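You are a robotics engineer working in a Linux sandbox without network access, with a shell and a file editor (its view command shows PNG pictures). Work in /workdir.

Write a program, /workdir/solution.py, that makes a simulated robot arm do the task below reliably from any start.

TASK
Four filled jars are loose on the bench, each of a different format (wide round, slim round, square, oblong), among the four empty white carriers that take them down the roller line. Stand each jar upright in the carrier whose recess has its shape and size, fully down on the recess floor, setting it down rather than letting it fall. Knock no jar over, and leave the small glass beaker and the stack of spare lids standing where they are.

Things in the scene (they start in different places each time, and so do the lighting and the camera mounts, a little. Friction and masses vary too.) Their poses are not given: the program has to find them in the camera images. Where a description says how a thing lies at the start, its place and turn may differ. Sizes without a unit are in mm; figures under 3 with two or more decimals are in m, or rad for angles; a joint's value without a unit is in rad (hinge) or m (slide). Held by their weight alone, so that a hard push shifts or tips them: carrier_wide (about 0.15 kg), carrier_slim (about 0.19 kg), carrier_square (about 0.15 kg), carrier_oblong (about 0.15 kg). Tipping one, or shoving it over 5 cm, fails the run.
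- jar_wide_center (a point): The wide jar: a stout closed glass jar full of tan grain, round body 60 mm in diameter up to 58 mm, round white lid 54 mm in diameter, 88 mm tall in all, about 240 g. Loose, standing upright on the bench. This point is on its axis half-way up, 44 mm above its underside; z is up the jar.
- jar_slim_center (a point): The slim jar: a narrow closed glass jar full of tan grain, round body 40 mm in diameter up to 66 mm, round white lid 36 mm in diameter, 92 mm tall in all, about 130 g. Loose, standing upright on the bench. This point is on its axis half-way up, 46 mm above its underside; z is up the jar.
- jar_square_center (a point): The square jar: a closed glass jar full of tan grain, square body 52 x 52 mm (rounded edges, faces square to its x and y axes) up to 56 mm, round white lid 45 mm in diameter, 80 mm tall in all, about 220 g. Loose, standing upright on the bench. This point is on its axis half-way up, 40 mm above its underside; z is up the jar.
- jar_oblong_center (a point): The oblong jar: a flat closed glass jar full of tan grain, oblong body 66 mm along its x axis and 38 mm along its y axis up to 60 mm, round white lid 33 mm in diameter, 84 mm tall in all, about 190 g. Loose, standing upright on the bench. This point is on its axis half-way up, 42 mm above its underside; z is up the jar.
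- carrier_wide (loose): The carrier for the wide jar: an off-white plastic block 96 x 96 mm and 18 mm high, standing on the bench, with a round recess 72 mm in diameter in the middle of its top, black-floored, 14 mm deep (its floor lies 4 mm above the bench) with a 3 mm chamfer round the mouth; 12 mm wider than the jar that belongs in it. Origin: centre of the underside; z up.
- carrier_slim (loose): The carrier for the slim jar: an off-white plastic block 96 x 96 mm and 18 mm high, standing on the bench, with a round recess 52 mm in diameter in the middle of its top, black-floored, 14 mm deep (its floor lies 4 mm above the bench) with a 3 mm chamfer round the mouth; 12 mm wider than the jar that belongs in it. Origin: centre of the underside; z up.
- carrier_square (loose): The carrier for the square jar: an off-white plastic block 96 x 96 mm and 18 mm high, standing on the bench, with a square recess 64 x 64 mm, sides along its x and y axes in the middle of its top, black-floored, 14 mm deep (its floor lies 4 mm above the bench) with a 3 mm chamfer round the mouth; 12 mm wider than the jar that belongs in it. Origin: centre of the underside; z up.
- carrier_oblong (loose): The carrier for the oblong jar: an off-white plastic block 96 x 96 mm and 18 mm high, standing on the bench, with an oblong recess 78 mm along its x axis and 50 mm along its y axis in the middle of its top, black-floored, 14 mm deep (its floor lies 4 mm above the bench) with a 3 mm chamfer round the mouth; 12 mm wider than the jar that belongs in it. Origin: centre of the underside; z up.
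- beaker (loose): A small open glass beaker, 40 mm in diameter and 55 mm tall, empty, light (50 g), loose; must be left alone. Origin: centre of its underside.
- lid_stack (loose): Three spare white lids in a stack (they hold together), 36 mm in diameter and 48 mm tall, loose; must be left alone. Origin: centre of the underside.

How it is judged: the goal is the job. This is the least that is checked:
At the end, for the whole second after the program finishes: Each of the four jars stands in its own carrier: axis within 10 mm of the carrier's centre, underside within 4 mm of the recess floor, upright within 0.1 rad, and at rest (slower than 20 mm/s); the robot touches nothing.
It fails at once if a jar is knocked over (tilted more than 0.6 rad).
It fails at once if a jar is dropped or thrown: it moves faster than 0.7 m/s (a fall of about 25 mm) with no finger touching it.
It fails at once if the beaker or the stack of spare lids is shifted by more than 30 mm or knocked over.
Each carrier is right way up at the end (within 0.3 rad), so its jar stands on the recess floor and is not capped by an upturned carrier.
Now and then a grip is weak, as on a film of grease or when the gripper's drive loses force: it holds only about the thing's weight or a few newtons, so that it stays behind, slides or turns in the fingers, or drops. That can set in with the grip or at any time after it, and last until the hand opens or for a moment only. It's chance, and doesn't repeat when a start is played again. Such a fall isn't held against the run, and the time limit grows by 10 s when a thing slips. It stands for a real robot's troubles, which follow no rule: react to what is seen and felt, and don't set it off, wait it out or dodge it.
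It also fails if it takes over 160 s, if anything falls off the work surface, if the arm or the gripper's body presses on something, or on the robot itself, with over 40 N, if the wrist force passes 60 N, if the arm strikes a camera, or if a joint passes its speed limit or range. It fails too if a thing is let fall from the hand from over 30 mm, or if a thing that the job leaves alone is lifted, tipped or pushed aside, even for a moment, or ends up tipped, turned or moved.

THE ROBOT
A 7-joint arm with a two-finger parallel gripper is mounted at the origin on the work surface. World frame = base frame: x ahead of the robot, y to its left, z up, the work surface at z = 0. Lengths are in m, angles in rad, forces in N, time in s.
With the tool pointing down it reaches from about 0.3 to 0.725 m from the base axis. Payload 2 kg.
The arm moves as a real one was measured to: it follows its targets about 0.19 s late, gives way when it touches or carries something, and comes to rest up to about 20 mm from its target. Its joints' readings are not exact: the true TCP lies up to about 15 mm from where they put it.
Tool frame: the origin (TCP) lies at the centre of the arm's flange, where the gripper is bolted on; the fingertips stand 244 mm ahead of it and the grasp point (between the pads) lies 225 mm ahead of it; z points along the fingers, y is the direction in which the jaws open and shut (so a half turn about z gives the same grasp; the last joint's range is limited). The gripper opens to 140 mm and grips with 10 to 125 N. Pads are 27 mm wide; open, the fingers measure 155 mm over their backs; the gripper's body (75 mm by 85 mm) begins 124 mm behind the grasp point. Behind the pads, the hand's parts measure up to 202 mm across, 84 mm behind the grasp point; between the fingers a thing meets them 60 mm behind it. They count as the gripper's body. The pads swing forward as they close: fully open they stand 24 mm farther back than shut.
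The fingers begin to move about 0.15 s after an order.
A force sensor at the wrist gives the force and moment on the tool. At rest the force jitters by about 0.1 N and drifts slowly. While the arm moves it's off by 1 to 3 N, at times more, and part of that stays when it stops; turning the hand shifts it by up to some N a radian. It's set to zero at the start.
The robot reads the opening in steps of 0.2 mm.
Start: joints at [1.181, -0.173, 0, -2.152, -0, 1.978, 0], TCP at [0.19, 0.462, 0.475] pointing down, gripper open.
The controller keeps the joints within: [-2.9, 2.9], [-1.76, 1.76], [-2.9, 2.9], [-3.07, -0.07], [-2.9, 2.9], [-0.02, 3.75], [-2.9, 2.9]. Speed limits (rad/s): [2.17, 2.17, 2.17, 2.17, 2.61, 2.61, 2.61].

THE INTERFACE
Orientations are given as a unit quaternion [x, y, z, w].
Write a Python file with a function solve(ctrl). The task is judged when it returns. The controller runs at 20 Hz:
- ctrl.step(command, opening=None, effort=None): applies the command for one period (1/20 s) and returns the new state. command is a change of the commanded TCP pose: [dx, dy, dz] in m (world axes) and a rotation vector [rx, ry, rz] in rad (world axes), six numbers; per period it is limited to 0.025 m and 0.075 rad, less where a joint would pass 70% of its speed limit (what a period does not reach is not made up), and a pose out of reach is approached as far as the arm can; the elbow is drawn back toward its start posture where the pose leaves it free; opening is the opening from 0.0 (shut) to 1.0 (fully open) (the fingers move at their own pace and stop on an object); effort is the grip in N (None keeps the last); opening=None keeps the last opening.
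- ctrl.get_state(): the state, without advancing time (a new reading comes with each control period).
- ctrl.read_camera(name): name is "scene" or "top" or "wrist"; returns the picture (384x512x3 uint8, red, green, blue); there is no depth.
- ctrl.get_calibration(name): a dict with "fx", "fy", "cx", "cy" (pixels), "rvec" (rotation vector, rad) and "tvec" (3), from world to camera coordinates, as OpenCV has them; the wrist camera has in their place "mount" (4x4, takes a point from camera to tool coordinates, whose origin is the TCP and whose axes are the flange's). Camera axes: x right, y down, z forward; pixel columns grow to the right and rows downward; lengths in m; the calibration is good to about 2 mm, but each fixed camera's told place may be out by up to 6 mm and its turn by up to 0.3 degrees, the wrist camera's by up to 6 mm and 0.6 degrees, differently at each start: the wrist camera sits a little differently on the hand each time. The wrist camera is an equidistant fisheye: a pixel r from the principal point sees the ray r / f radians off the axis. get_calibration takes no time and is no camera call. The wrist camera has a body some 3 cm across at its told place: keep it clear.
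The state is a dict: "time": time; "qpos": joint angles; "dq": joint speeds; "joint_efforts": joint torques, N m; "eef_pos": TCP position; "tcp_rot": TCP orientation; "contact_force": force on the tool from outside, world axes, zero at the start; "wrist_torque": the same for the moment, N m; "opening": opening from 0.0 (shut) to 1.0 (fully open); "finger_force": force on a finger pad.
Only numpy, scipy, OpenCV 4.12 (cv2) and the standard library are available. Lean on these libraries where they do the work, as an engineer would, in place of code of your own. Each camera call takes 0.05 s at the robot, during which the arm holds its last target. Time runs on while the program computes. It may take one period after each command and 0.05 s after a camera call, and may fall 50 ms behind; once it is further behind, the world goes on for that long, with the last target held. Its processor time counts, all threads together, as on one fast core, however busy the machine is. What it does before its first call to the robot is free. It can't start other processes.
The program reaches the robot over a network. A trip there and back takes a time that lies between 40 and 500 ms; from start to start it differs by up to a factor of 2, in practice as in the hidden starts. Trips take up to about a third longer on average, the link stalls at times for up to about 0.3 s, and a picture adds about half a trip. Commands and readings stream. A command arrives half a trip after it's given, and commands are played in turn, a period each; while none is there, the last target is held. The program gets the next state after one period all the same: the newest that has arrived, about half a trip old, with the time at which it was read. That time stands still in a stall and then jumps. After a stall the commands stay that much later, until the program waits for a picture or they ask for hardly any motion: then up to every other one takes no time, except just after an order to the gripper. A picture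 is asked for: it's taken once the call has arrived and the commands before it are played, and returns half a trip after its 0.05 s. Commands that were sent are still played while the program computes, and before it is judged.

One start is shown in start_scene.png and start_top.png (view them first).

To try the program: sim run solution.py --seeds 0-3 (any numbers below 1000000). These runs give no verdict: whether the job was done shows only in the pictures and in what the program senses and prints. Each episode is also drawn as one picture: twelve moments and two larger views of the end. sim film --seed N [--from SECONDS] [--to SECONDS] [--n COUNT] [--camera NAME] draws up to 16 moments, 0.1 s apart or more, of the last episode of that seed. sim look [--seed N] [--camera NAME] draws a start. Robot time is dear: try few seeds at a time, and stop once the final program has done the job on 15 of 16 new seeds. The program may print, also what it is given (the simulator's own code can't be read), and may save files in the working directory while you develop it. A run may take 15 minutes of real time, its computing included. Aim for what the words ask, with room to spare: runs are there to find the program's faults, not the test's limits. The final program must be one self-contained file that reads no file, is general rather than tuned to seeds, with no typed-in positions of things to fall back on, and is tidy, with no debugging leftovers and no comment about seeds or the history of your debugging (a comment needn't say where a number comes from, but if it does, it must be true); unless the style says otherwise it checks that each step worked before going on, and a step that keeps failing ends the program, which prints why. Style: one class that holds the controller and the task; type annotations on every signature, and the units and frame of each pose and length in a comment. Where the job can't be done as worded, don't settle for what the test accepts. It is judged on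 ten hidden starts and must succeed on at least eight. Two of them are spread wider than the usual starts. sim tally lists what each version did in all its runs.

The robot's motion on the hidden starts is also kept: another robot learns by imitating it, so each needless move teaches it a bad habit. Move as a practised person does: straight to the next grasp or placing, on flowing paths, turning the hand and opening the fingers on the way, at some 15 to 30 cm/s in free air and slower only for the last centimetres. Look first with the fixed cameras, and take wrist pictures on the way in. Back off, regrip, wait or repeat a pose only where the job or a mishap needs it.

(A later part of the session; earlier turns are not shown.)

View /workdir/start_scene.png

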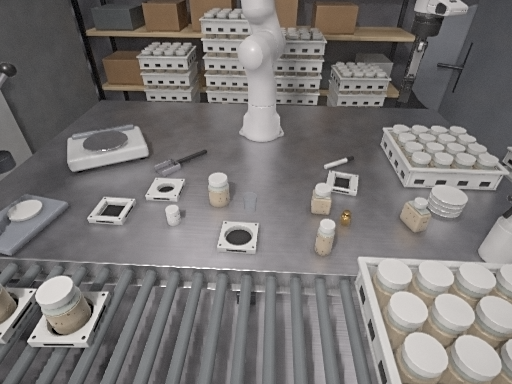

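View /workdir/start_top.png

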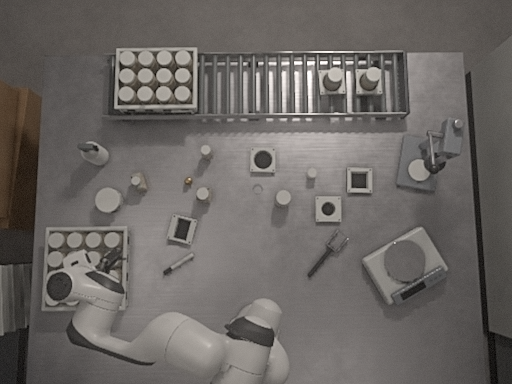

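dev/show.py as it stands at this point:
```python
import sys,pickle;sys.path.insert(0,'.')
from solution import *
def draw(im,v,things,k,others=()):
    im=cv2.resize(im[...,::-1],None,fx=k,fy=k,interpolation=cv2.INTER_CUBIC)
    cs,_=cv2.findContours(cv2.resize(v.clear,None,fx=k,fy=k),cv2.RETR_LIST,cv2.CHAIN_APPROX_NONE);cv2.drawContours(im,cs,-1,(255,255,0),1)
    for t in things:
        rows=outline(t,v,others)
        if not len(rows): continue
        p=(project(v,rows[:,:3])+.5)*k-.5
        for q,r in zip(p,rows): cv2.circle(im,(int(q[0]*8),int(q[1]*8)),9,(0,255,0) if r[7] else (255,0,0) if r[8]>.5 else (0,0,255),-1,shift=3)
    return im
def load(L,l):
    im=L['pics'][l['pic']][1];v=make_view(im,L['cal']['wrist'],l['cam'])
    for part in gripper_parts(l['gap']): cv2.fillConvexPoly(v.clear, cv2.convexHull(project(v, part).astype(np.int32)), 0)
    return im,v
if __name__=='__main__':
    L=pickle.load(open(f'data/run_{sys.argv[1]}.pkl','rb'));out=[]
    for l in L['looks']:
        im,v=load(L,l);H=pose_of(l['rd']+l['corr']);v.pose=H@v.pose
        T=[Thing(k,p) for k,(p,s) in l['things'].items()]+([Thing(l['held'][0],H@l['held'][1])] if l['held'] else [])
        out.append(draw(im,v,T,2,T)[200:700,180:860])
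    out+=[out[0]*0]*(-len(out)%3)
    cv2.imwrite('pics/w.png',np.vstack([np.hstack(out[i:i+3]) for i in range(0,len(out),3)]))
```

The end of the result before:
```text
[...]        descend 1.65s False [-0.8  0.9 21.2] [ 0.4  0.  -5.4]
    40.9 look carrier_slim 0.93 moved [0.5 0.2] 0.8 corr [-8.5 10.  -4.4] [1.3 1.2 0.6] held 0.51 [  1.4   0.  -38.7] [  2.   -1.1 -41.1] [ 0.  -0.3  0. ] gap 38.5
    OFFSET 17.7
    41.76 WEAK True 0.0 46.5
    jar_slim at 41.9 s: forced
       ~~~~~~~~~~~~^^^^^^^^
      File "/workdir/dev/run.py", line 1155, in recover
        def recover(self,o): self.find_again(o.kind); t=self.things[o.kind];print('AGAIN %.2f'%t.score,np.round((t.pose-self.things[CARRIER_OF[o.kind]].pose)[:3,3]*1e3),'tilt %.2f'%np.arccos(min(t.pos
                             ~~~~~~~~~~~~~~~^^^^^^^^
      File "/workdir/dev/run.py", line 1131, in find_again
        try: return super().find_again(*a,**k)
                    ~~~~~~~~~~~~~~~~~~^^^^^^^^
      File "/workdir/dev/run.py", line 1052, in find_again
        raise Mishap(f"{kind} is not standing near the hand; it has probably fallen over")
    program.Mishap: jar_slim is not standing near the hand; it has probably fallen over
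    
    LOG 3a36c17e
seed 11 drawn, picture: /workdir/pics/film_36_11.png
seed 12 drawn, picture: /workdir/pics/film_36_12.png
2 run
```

```bash
cd /workdir; python3 dev/show.py 12; python3 - <<'E'
import pickle,cv2,numpy as np
rows=[]
for s in (11,12):
    L=pickle.load(open(f'data/run_{s}.pkl','rb'));P=L['pics']
    rows.append(np.hstack([cv2.resize(P[i][1][80:330,:,::-1],None,fx=2,fy=2,interpolation=cv2.INTER_CUBIC) for i in(-4,-3)]))
cv2.imwrite('pics/z.png',np.vstack(rows))
E
```

View /workdir/pics/z.png

View /workdir/pics/w.png

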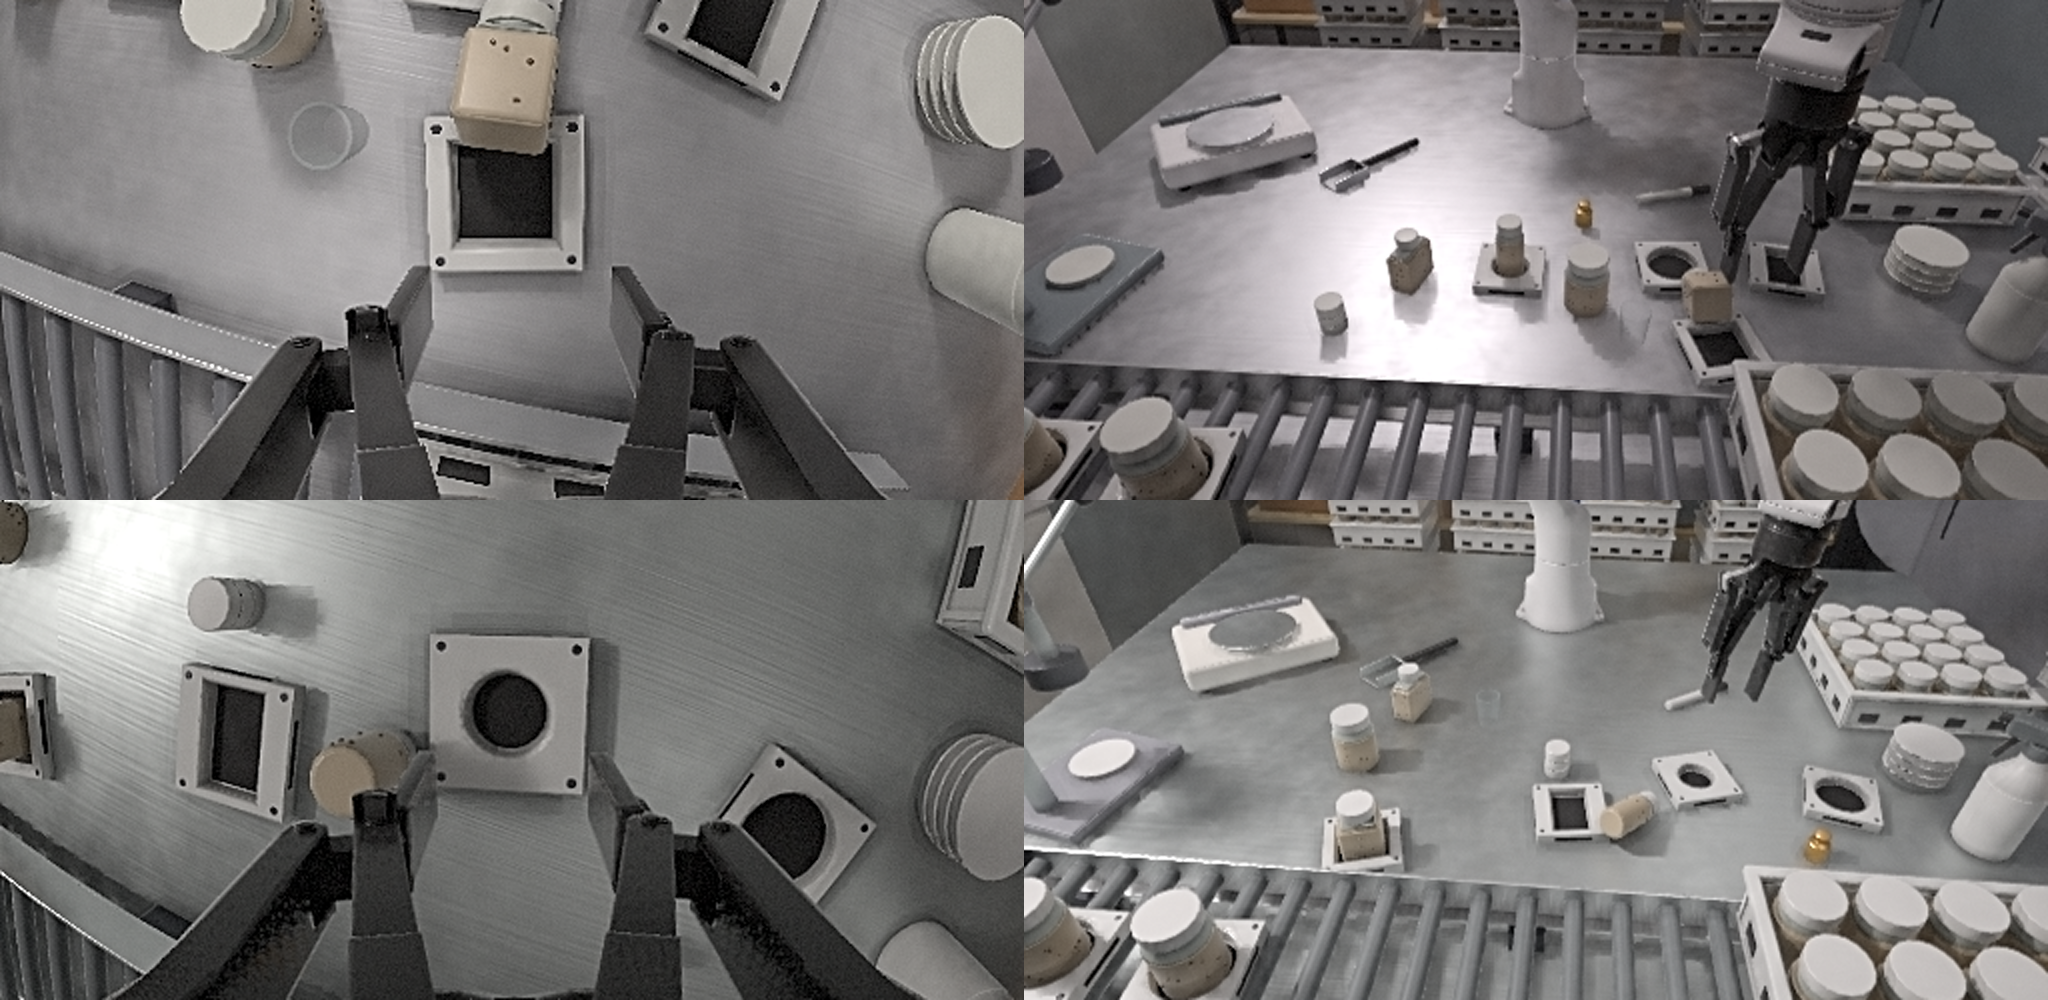

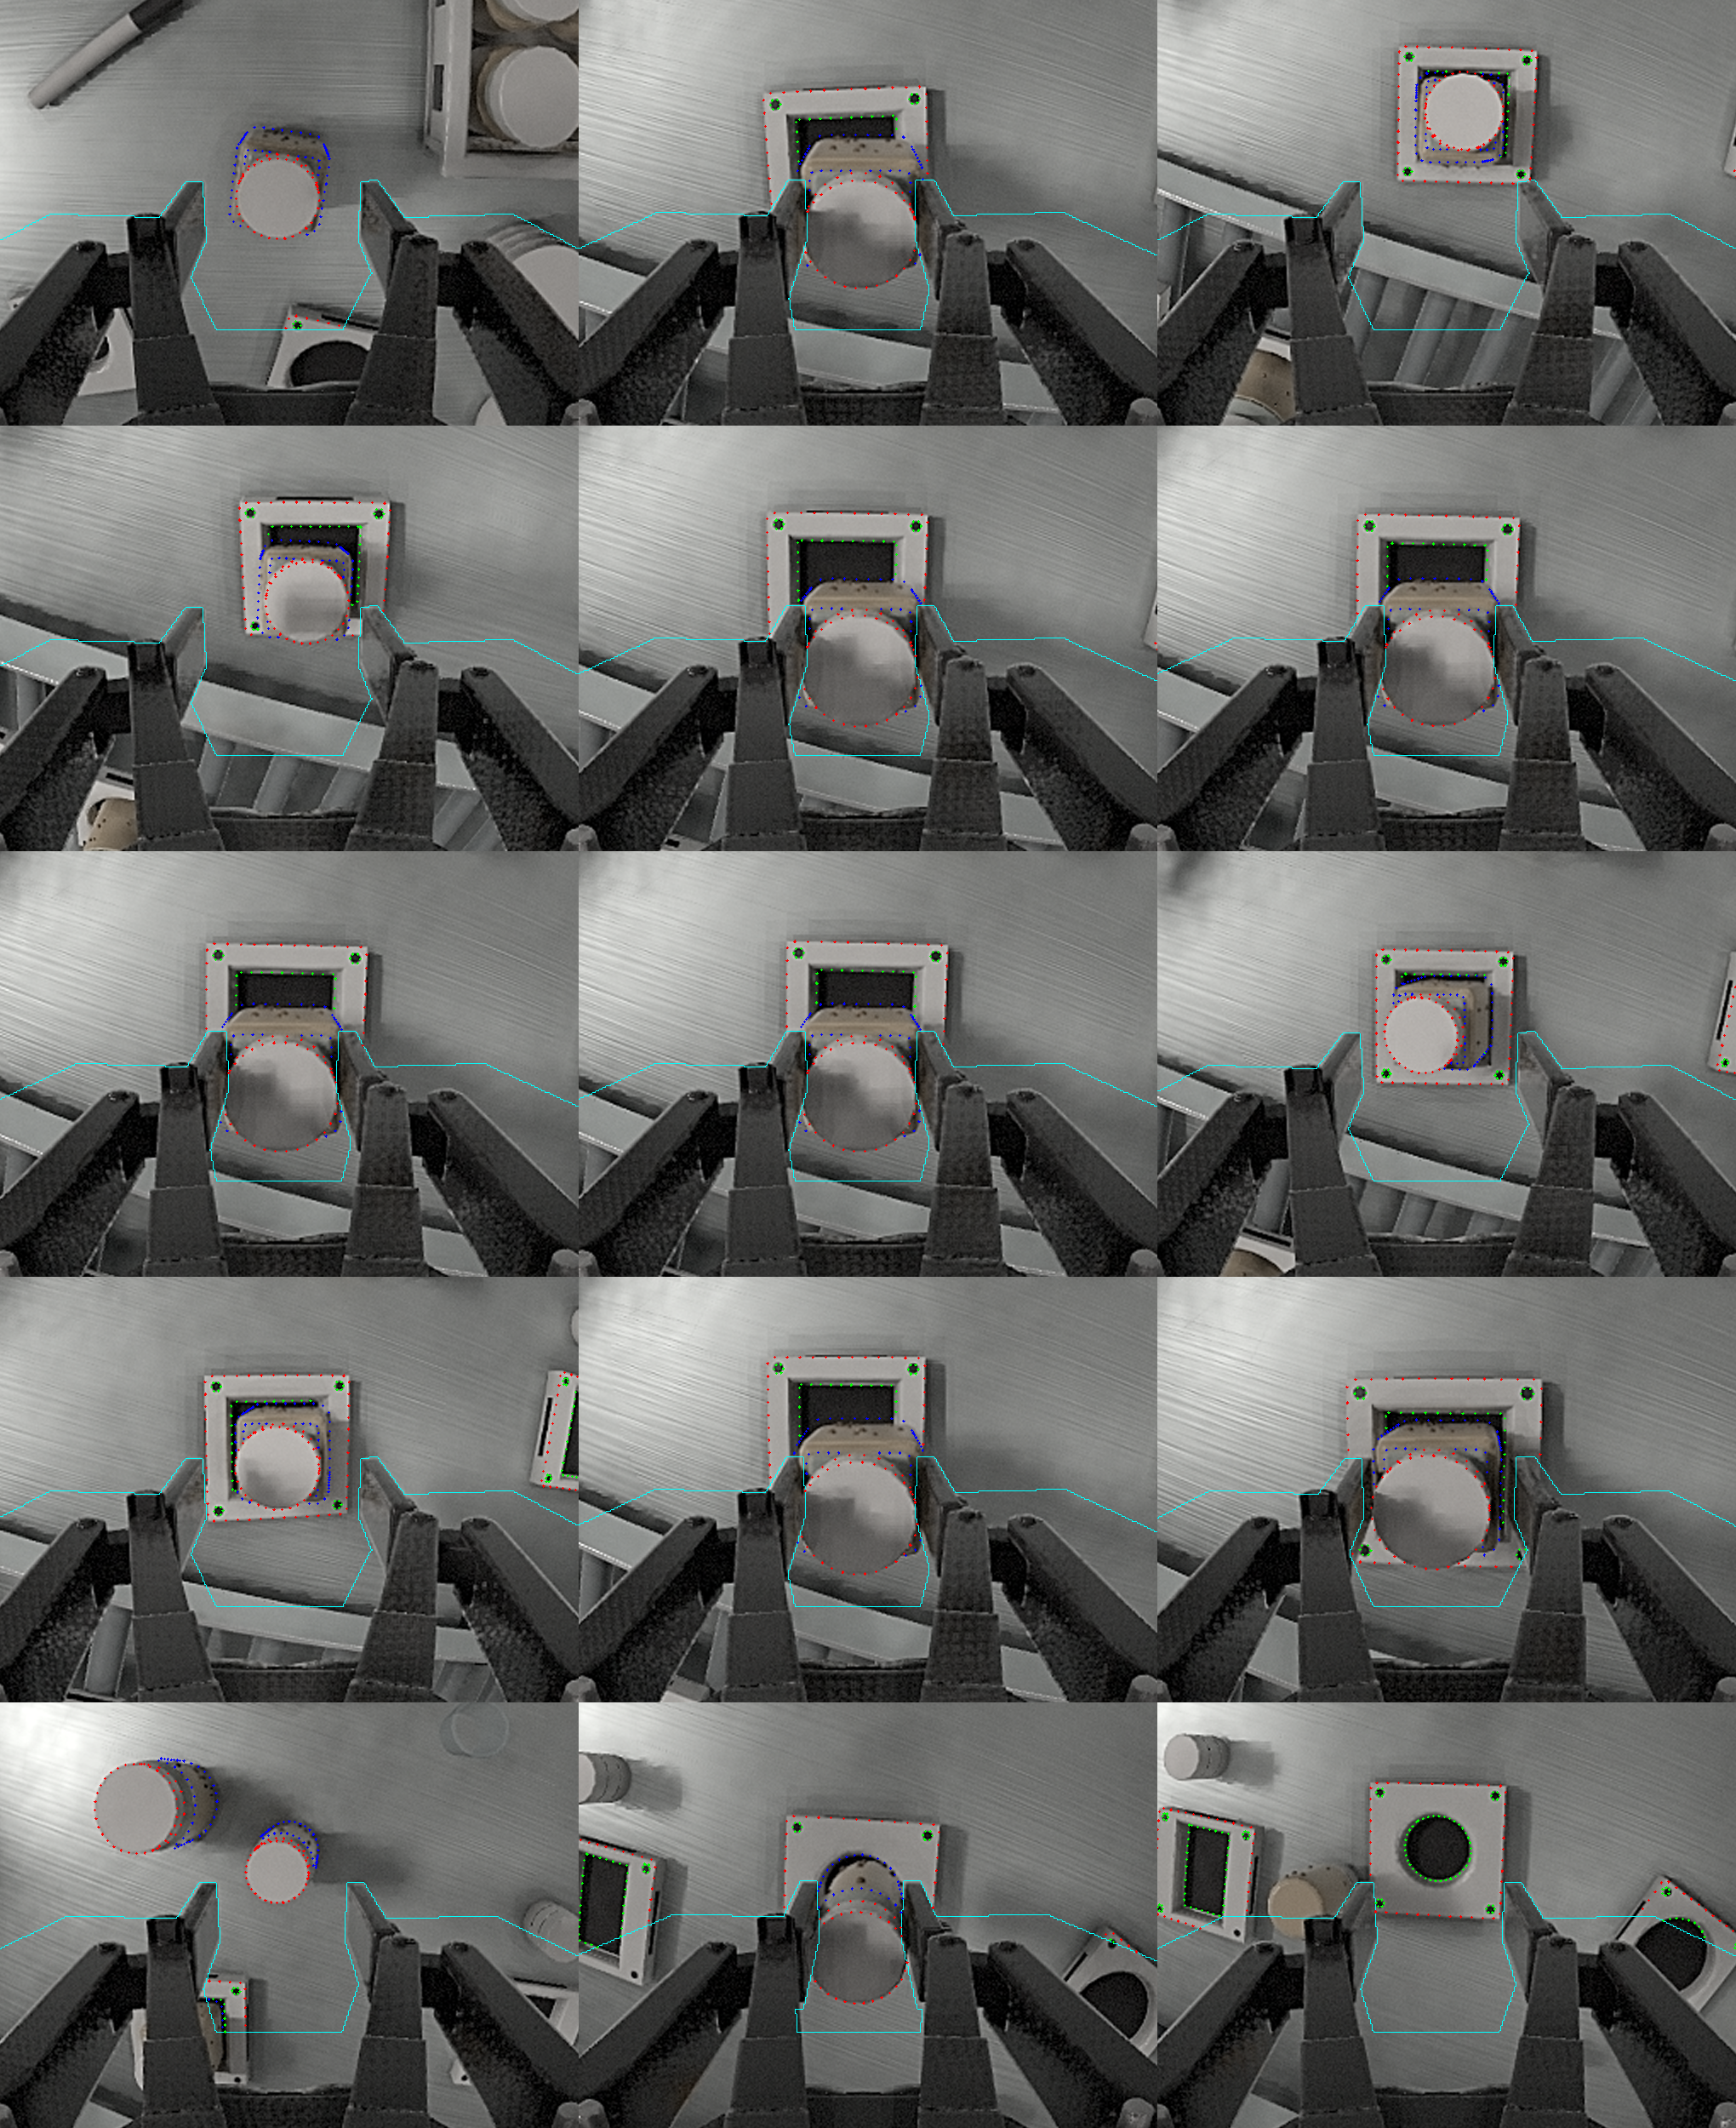

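```bash
cd /workdir; python3 - <<'E'
import pickle,numpy as np
np.set_printoptions(precision=1,suppress=True,linewidth=200,floatmode='fixed')
L=pickle.load(open('data/run_12.pkl','rb'));S=L['steps'];k=np.array([1e3]*3+[57.3]*3)
for i in range(7,len(S),5):
    s=S[i]
    if 12<s['time']<19 or 25<s['time']<36: print('%.1f'%s['time'],s['cmd']*k,(S[i-7]['cmd']-s['rd'])*k,np.round(s['qpos'],2).tolist(),s['contact_force'])
print()
for n in range(13):
    S=pickle.load(open(f'data/run_{n}.pkl','rb'))['steps'];q=np.array([s['qpos'] for s in S]);print(n,'q4max %.2f'%q[:,3].max(),'q7 %.2f %.2f'%(q[:,6].min(),q[:,6].max()),'rmax %.3f'%max(np.hypot(*s['cmd'][:2]) for s in S),(S[-1]['cmd']-S[-1]['rd'])*k)
E
```

```text
13.1 [ 701.0 -243.9  165.6   17.1   -1.9   -1.4] [-4.7 -2.5  3.8 -0.2  0.9 -0.3] [-0.27, 0.65, -0.09, -1.2, 0.04, 1.88, -0.65] [-0.3  0.6 -0.1]
13.3 [ 678.6 -242.9  165.6   16.7  -10.3   -0.7] [-5.1 -1.3  4.7 -0.1  1.0 -0.3] [-0.27, 0.65, -0.08, -1.21, 0.04, 1.89, -0.65] [0.3 1.5 0.1]
13.6 [ 664.4 -242.3  153.8   16.4  -15.7   -0.3] [-20.6  11.6   7.8   0.9   1.6   0.7] [-0.3, 0.54, -0.07, -1.43, 0.06, 2.1, -0.66] [ 1.5  0.8 -1.9]
13.8 [ 663.9 -242.3  136.7   16.4  -15.8   -0.2] [-17.0  13.3   7.9   1.0  -1.5   0.6] [-0.34, 0.38, -0.05, -1.71, 0.12, 2.3, -0.73] [-1.3 -0.1  1.2]
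14.4 [ 670.1 -239.6  119.0   13.9  -15.7   -0.4] [-4.4  2.2 11.8  0.7 -2.3  0.5] [-0.35, 0.35, -0.04, -1.83, 0.13, 2.4, -0.74] [-0.5  0.5  0.1]
14.6 [ 672.9 -237.9  107.3   13.2  -15.7   -0.5] [-1.6  1.5  6.1 -0.5 -1.9  0.2] [-0.35, 0.35, -0.03, -1.84, 0.14, 2.42, -0.74] [-0.5  0.7  1.1]
14.9 [ 681.2 -236.7   75.7   12.6  -15.7   -0.5] [ 1.1  0.8  4.0 -1.4 -2.0  0.1] [-0.35, 0.37, -0.03, -1.85, 0.14, 2.45, -0.72] [-0.8  0.7  1.0]
15.1 [ 685.0 -236.3   62.5   11.9  -15.7   -0.5] [ 2.3  0.3  5.5 -1.3 -1.9  0.1] [-0.35, 0.42, -0.02, -1.85, 0.14, 2.5, -0.71] [-0.5  0.6 -0.1]
15.4 [ 685.0 -236.3   62.5   11.9  -15.7   -0.5] [ 6.7 -0.6  7.1 -1.4 -2.2  0.1] [-0.35, 0.46, -0.01, -1.85, 0.14, 2.53, -0.7] [-0.0  0.6 -1.3]
15.6 [ 685.0 -236.3   62.5   11.9  -15.7   -0.5] [ 5.8  0.8  5.0 -1.4 -1.9  0.2] [-0.35, 0.47, -0.01, -1.85, 0.14, 2.54, -0.7] [-1.7  0.9  0.9]
15.9 [ 684.4 -235.9   82.7   12.5  -13.5   -0.7] [ 5.6  0.8  4.9 -1.3 -1.9  0.2] [-0.35, 0.47, -0.01, -1.85, 0.14, 2.54, -0.69] [-1.9  0.7  0.1]
16.1 [ 682.1 -234.3  120.1   14.9   -4.1   -1.4] [ 5.4 -1.5  4.3 -1.5 -2.5 -0.2] [-0.35, 0.47, -0.01, -1.82, 0.13, 2.49, -0.69] [-0.7  0.5 -3.7]
16.4 [ 681.2 -233.7  114.6   15.8   -0.4   -1.7] [ 8.8 -8.3  0.7 -1.9 -2.7 -1.1] [-0.33, 0.48, -0.01, -1.62, 0.04, 2.19, -0.64] [-0.1  0.9 -0.3]
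16.6 [ 681.2 -233.7  107.1   15.9   -0.4   -1.7] [  0.6 -10.6  -0.3  -1.2   0.4  -1.4] [-0.31, 0.56, -0.01, -1.45, 0.01, 2.03, -0.62] [ 0.0  1.4 -0.3]
17.1 [ 679.3 -235.6   86.6   16.3    2.7   -2.7] [-1.8 -5.4 10.3 -1.1 -0.3 -1.3] [-0.31, 0.62, -0.02, -1.41, 0.0, 2.03, -0.62] [-0.3  0.4 -1.7]
17.4 [ 677.9 -236.9   79.7   16.1    3.7   -2.9] [ 2.0 -6.4  7.2 -1.1 -0.8 -1.4] [-0.3, 0.65, -0.02, -1.38, -0.02, 2.0, -0.61] [-0.6  0.8 -1.3]
17.6 [ 677.6 -238.1   62.7   16.0    3.9   -2.9] [-0.8 -7.4 11.3 -1.1 -0.1 -1.5] [-0.29, 0.7, -0.02, -1.33, -0.03, 1.98, -0.6] [-0.0  0.6 -1.5]
17.9 [ 677.4 -238.6   60.1   15.9    3.9   -2.9] [-1.0 -7.4  1.1 -1.1 -0.2 -1.5] [-0.29, 0.71, -0.03, -1.32, -0.03, 1.97, -0.6] [-1.8  1.6  4.5]
18.1 [ 679.0 -235.9   95.1   16.5    3.9   -2.9] [-1.5 -8.6 -7.4 -1.3 -0.1 -1.6] [-0.29, 0.71, -0.03, -1.32, -0.03, 1.97, -0.59] [-1.5  1.6  2.3]
18.4 [ 679.9 -234.4  112.2   16.9    3.9   -2.9] [-2.2 -6.4  1.0 -1.0 -0.3 -1.4] [-0.29, 0.71, -0.03, -1.29, -0.03, 1.94, -0.59] [-0.6  0.2 -3.0]
18.9 [ 679.5 -234.7  105.4   16.8    3.8   -2.9] [-7.9 -4.5 11.2 -0.5  0.1 -1.2] [-0.28, 0.71, -0.03, -1.23, -0.03, 1.89, -0.59] [-0.0  0.4 -1.9]
25.1 [ 674.8 -235.9  159.0   16.2    3.3   -2.7] [-8.0  0.0  1.2 -0.6  0.2 -0.3] [-0.28, 0.65, -0.04, -1.2, -0.04, 1.81, -0.59] [-0.6  0.9  1.4]
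26.7 [ 677.2 -238.6  159.0   16.3    3.6   -0.7] [-6.9 -0.3  2.6 -0.6 -0.0 -0.3] [-0.28, 0.65, -0.04, -1.2, -0.04, 1.8, -0.59] [-0.7  0.7 -0.0]
26.9 [ 688.3 -251.2  159.0   16.6    5.2    8.8] [-1.8 -1.1  2.0 -0.2 -0.9 -0.5] [-0.29, 0.66, -0.04, -1.18, -0.03, 1.77, -0.59] [-0.5  1.6 -0.0]
27.2 [ 694.2 -257.9  149.4   16.8    6.1   13.8] [ 8.3 -3.5 -1.3  0.9 -2.0  1.4] [-0.34, 0.78, -0.02, -0.95, 0.03, 1.61, -0.63] [-0.5  0.1  3.3]
27.4 [ 694.4 -258.1  135.4   16.8    6.1   14.0] [16.2 -9.2 22.6  1.3 -2.5  6.2] [-0.38, 0.97, 0.0, -0.68, 0.05, 1.47, -0.66] [-0.1  0.2 -0.4]
28.0 [ 691.2 -253.3  116.7   16.0    6.0   13.8] [ 6.1 -9.8  5.7  1.1 -0.5  6.1] [-0.38, 1.01, -0.02, -0.62, 0.1, 1.47, -0.67] [-0.5  0.7  0.1]
28.3 [ 689.6 -252.1  104.9   15.9    5.9   13.8] [-3.4 -7.1  8.9  0.4  0.4  6.4] [-0.37, 0.99, -0.02, -0.7, 0.1, 1.54, -0.67] [0.1 0.5 1.2]
28.5 [ 687.3 -252.7  104.3   15.7    5.9   13.8] [-2.9 -7.5  7.7  0.3 -0.1  6.1] [-0.37, 0.96, -0.02, -0.79, 0.1, 1.61, -0.67] [-0.6  0.7 -0.3]
28.8 [ 684.9 -252.4  103.6   15.7    5.9   13.8] [-1.3 -8.8  5.2  0.4 -0.2  6.0] [-0.37, 0.94, -0.02, -0.84, 0.1, 1.62, -0.67] [-0.0  0.7  0.5]
29.0 [ 681.1 -245.1   73.0   15.6    5.9   13.8] [ -1.5 -10.1   4.3   0.3  -0.1   6.1] [-0.37, 0.91, -0.02, -0.87, 0.1, 1.63, -0.67] [-0.1  0.5  1.8]
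29.3 [ 679.1 -242.0   58.8   15.6    5.9   13.8] [-3.1 -7.0  8.3  0.6  0.1  6.0] [-0.37, 0.9, -0.02, -0.97, 0.1, 1.71, -0.67] [0.6 0.7 0.7]
29.5 [ 679.1 -242.0   58.8   15.6    5.9   13.8] [-1.6 -8.0  9.2  0.6 -0.3  5.6] [-0.37, 0.89, -0.01, -1.04, 0.1, 1.77, -0.67] [-0.9  0.5 -0.4]
29.8 [ 679.1 -242.0   58.8   15.6    5.9   13.8] [-1.3 -7.6  5.7  0.6 -0.2  5.7] [-0.37, 0.88, -0.01, -1.05, 0.1, 1.78, -0.67] [-0.3  0.5 -1.6]
30.0 [ 679.7 -240.7   78.1   15.6    5.1   11.5] [-0.7 -8.4  5.7  0.6 -0.2  5.7] [-0.37, 0.88, -0.01, -1.06, 0.1, 1.78, -0.67] [-0.1 -0.1 -1.1]
30.3 [ 682.3 -235.3  113.8   15.6    1.3    1.9] [-3.4 -6.2  3.7 -0.1  0.3  6.5] [-0.36, 0.85, -0.01, -1.08, 0.08, 1.8, -0.67] [-0.6 -0.2 -5.6]
30.5 [ 683.4 -233.2  108.2   15.6   -0.1   -1.9] [-16.1  -5.2   1.1  -0.5   1.0   7.3] [-0.3, 0.71, -0.02, -1.24, -0.02, 1.92, -0.58] [-0.3  0.2 -1.2]
30.8 [ 683.4 -233.1  100.7   15.6   -0.1   -1.9] [-10.2 -21.4  -4.2  -0.6  -0.2   4.8] [-0.22, 0.59, -0.04, -1.41, -0.09, 2.02, -0.5] [-0.5  2.3 -0.8]
31.2 [ 685.8 -235.5   78.8   15.8    0.9   -2.1] [  1.8 -13.5   3.3  -0.1  -0.9   4.8] [-0.22, 0.58, -0.06, -1.47, -0.1, 2.07, -0.49] [-0.1  0.5 -2.1]
31.5 [ 686.3 -238.6   72.2   15.9    1.1   -2.1] [  6.3 -14.2  -2.7  -0.1  -0.7   4.7] [-0.22, 0.59, -0.06, -1.47, -0.1, 2.07, -0.49] [-0.5  1.1 -1.0]
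31.7 [ 687.6 -241.2   71.0   15.9    1.2   -2.1] [  8.3 -16.7  -1.8  -0.2  -0.8   4.7] [-0.22, 0.62, -0.06, -1.47, -0.1, 2.09, -0.49] [-0.1  0.2 -2.5]
32.0 [ 689.2 -243.5   69.1   15.9    1.2   -2.1] [  9.8 -17.3  -1.7  -0.1  -0.8   4.7] [-0.22, 0.62, -0.06, -1.47, -0.1, 2.09, -0.49] [-0.4  0.3 -1.4]
32.2 [ 690.9 -245.4   67.7   15.9    1.2   -2.1] [ 11.7 -18.2  -3.3  -0.0  -0.8   4.8] [-0.22, 0.62, -0.07, -1.47, -0.1, 2.09, -0.49] [-0.3  0.3 -1.6]
32.5 [ 692.6 -247.0   66.6   15.9    1.2   -2.1] [ 12.6 -18.8  -3.2   0.1  -0.8   4.9] [-0.22, 0.63, -0.07, -1.47, -0.1, 2.09, -0.49] [-0.3  0.5 -1.9]
32.7 [ 693.9 -248.1   58.6   16.0    1.2   -2.1] [ 12.2 -18.9  -3.1   0.2  -0.8   5.0] [-0.22, 0.64, -0.07, -1.46, -0.1, 2.09, -0.49] [-0.2  0.7 -2.1]
33.0 [ 694.8 -248.9   45.5   16.1    1.2   -2.1] [ 12.0 -18.9  -0.2   0.3  -0.7   5.0] [-0.22, 0.65, -0.07, -1.45, -0.1, 2.09, -0.49] [-0.6  0.5 -1.2]
33.2 [ 695.2 -249.4   38.0   16.2    1.2   -2.1] [ 12.2 -18.9  -1.8   0.3  -0.8   5.0] [-0.22, 0.67, -0.07, -1.45, -0.1, 2.12, -0.49] [-0.4  0.3 -2.1]
33.5 [ 695.3 -249.5   50.3   16.2    1.2   -2.1] [ 11.6 -18.5  -7.7   0.3  -0.7   5.1] [-0.22, 0.67, -0.07, -1.45, -0.1, 2.12, -0.49] [-2.2  1.8  3.0]
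33.9 [ 695.3 -249.5   70.0   16.2    1.2   -2.1] [  5.3 -16.8  -7.7   0.5   0.1   5.3] [-0.22, 0.67, -0.07, -1.44, -0.1, 2.12, -0.49] [-0.3  0.5  0.1]
34.2 [ 690.3 -248.1  118.2   16.3    1.1   -2.1] [  0.2 -15.3  -7.2   0.6   0.6   5.5] [-0.22, 0.67, -0.07, -1.42, -0.1, 2.12, -0.49] [-0.1  0.6 -1.2]
34.4 [ 648.4 -236.3  155.1   16.9    0.7   -1.9] [ -2.5 -13.7  -6.9   1.1   0.9   5.7] [-0.22, 0.63, -0.07, -1.38, -0.1, 2.04, -0.49] [ 0.0  1.0 -0.4]
34.7 [ 583.1 -218.1  157.0   17.9   -0.0   -1.7] [ -7.4 -10.9  -9.4   1.7   1.4   5.7] [-0.22, 0.51, -0.07, -1.46, -0.1, 2.01, -0.5] [1.5 0.5 1.8]
34.9 [ 533.1 -204.0  156.9   18.7   -0.5   -1.5] [-6.3 -8.5 -9.4  2.0 -0.1  5.5] [-0.22, 0.3, -0.07, -1.73, -0.12, 2.06, -0.5] [-0.5 -0.3  1.1]
35.2 [ 523.6 -201.4  146.7   18.9   -0.7   -1.5] [-4.8 -9.4 -6.9  2.1 -0.8  5.2] [-0.22, 0.12, -0.07, -2.0, -0.13, 2.13, -0.51] [-1.5  1.2 -0.4]
35.6 [ 523.3 -201.4  139.5   18.9   -0.7   -1.4] [  2.4 -13.8   4.0   1.9  -0.6   5.1] [-0.22, 0.03, -0.07, -2.15, -0.13, 2.21, -0.51] [-0.4  0.5  0.1]
35.9 [ 522.6 -204.1  110.4   19.6   -0.7   -1.2] [  1.3 -13.8  -4.8   1.9  -0.4   5.1] [-0.22, 0.03, -0.07, -2.15, -0.13, 2.22, -0.51] [-0.2  0.4  0.9]

0 q4max -1.45 q7 -1.18 0.20 rmax 0.717 [-6.1  1.8  8.3 -1.1  1.1  0.0]
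1 q4max -1.43 q7 -0.92 0.82 rmax 0.728 [-6.7 -0.6  8.2  0.9  1.0  0.1]
2 q4max -1.55 q7 -0.92 0.05 rmax 0.698 [-6.4  1.1 11.4 -0.6  0.8  0.0]
3 q4max -1.63 q7 -0.81 0.99 rmax 0.687 [-6.4  1.5  7.6  0.7  0.8  0.3]
4 q4max -1.67 q7 -1.14 0.50 rmax 0.677 [-5.2  3.0 12.2 -1.1  0.6  0.1]
5 q4max -1.63 q7 -1.06 0.59 rmax 0.685 [-5.6 -2.3  7.9  0.2  0.8 -0.3]
6 q4max -1.43 q7 -1.79 0.51 rmax 0.726 [-6.8  0.9  5.8  0.3  1.3  0.2]
7 q4max -1.41 q7 -0.78 0.31 rmax 0.718 [-7.3 -0.8  8.1 -1.1  1.4 -0.3]
8 q4max -1.48 q7 -0.77 0.78 rmax 0.714 [-6.9  1.7  6.9 -1.1  1.0 -0.2]
9 q4max -1.54 q7 -1.27 1.08 rmax 0.695 [-6.8 -1.4 11.6 -0.6  1.1 -0.3]
10 q4max -1.50 q7 -0.81 0.66 rmax 0.705 [-6.9  0.7  7.2 -1.1  1.2 -0.1]
11 q4max -1.32 q7 -1.69 0.18 rmax 0.719 [-6.1  0.4  3.9 -0.5  1.2 -0.1]
12 q4max -0.62 q7 -0.74 0.92 rmax 0.745 [ -4.5 -10.0  -4.6   1.5   1.6   6.2]
```

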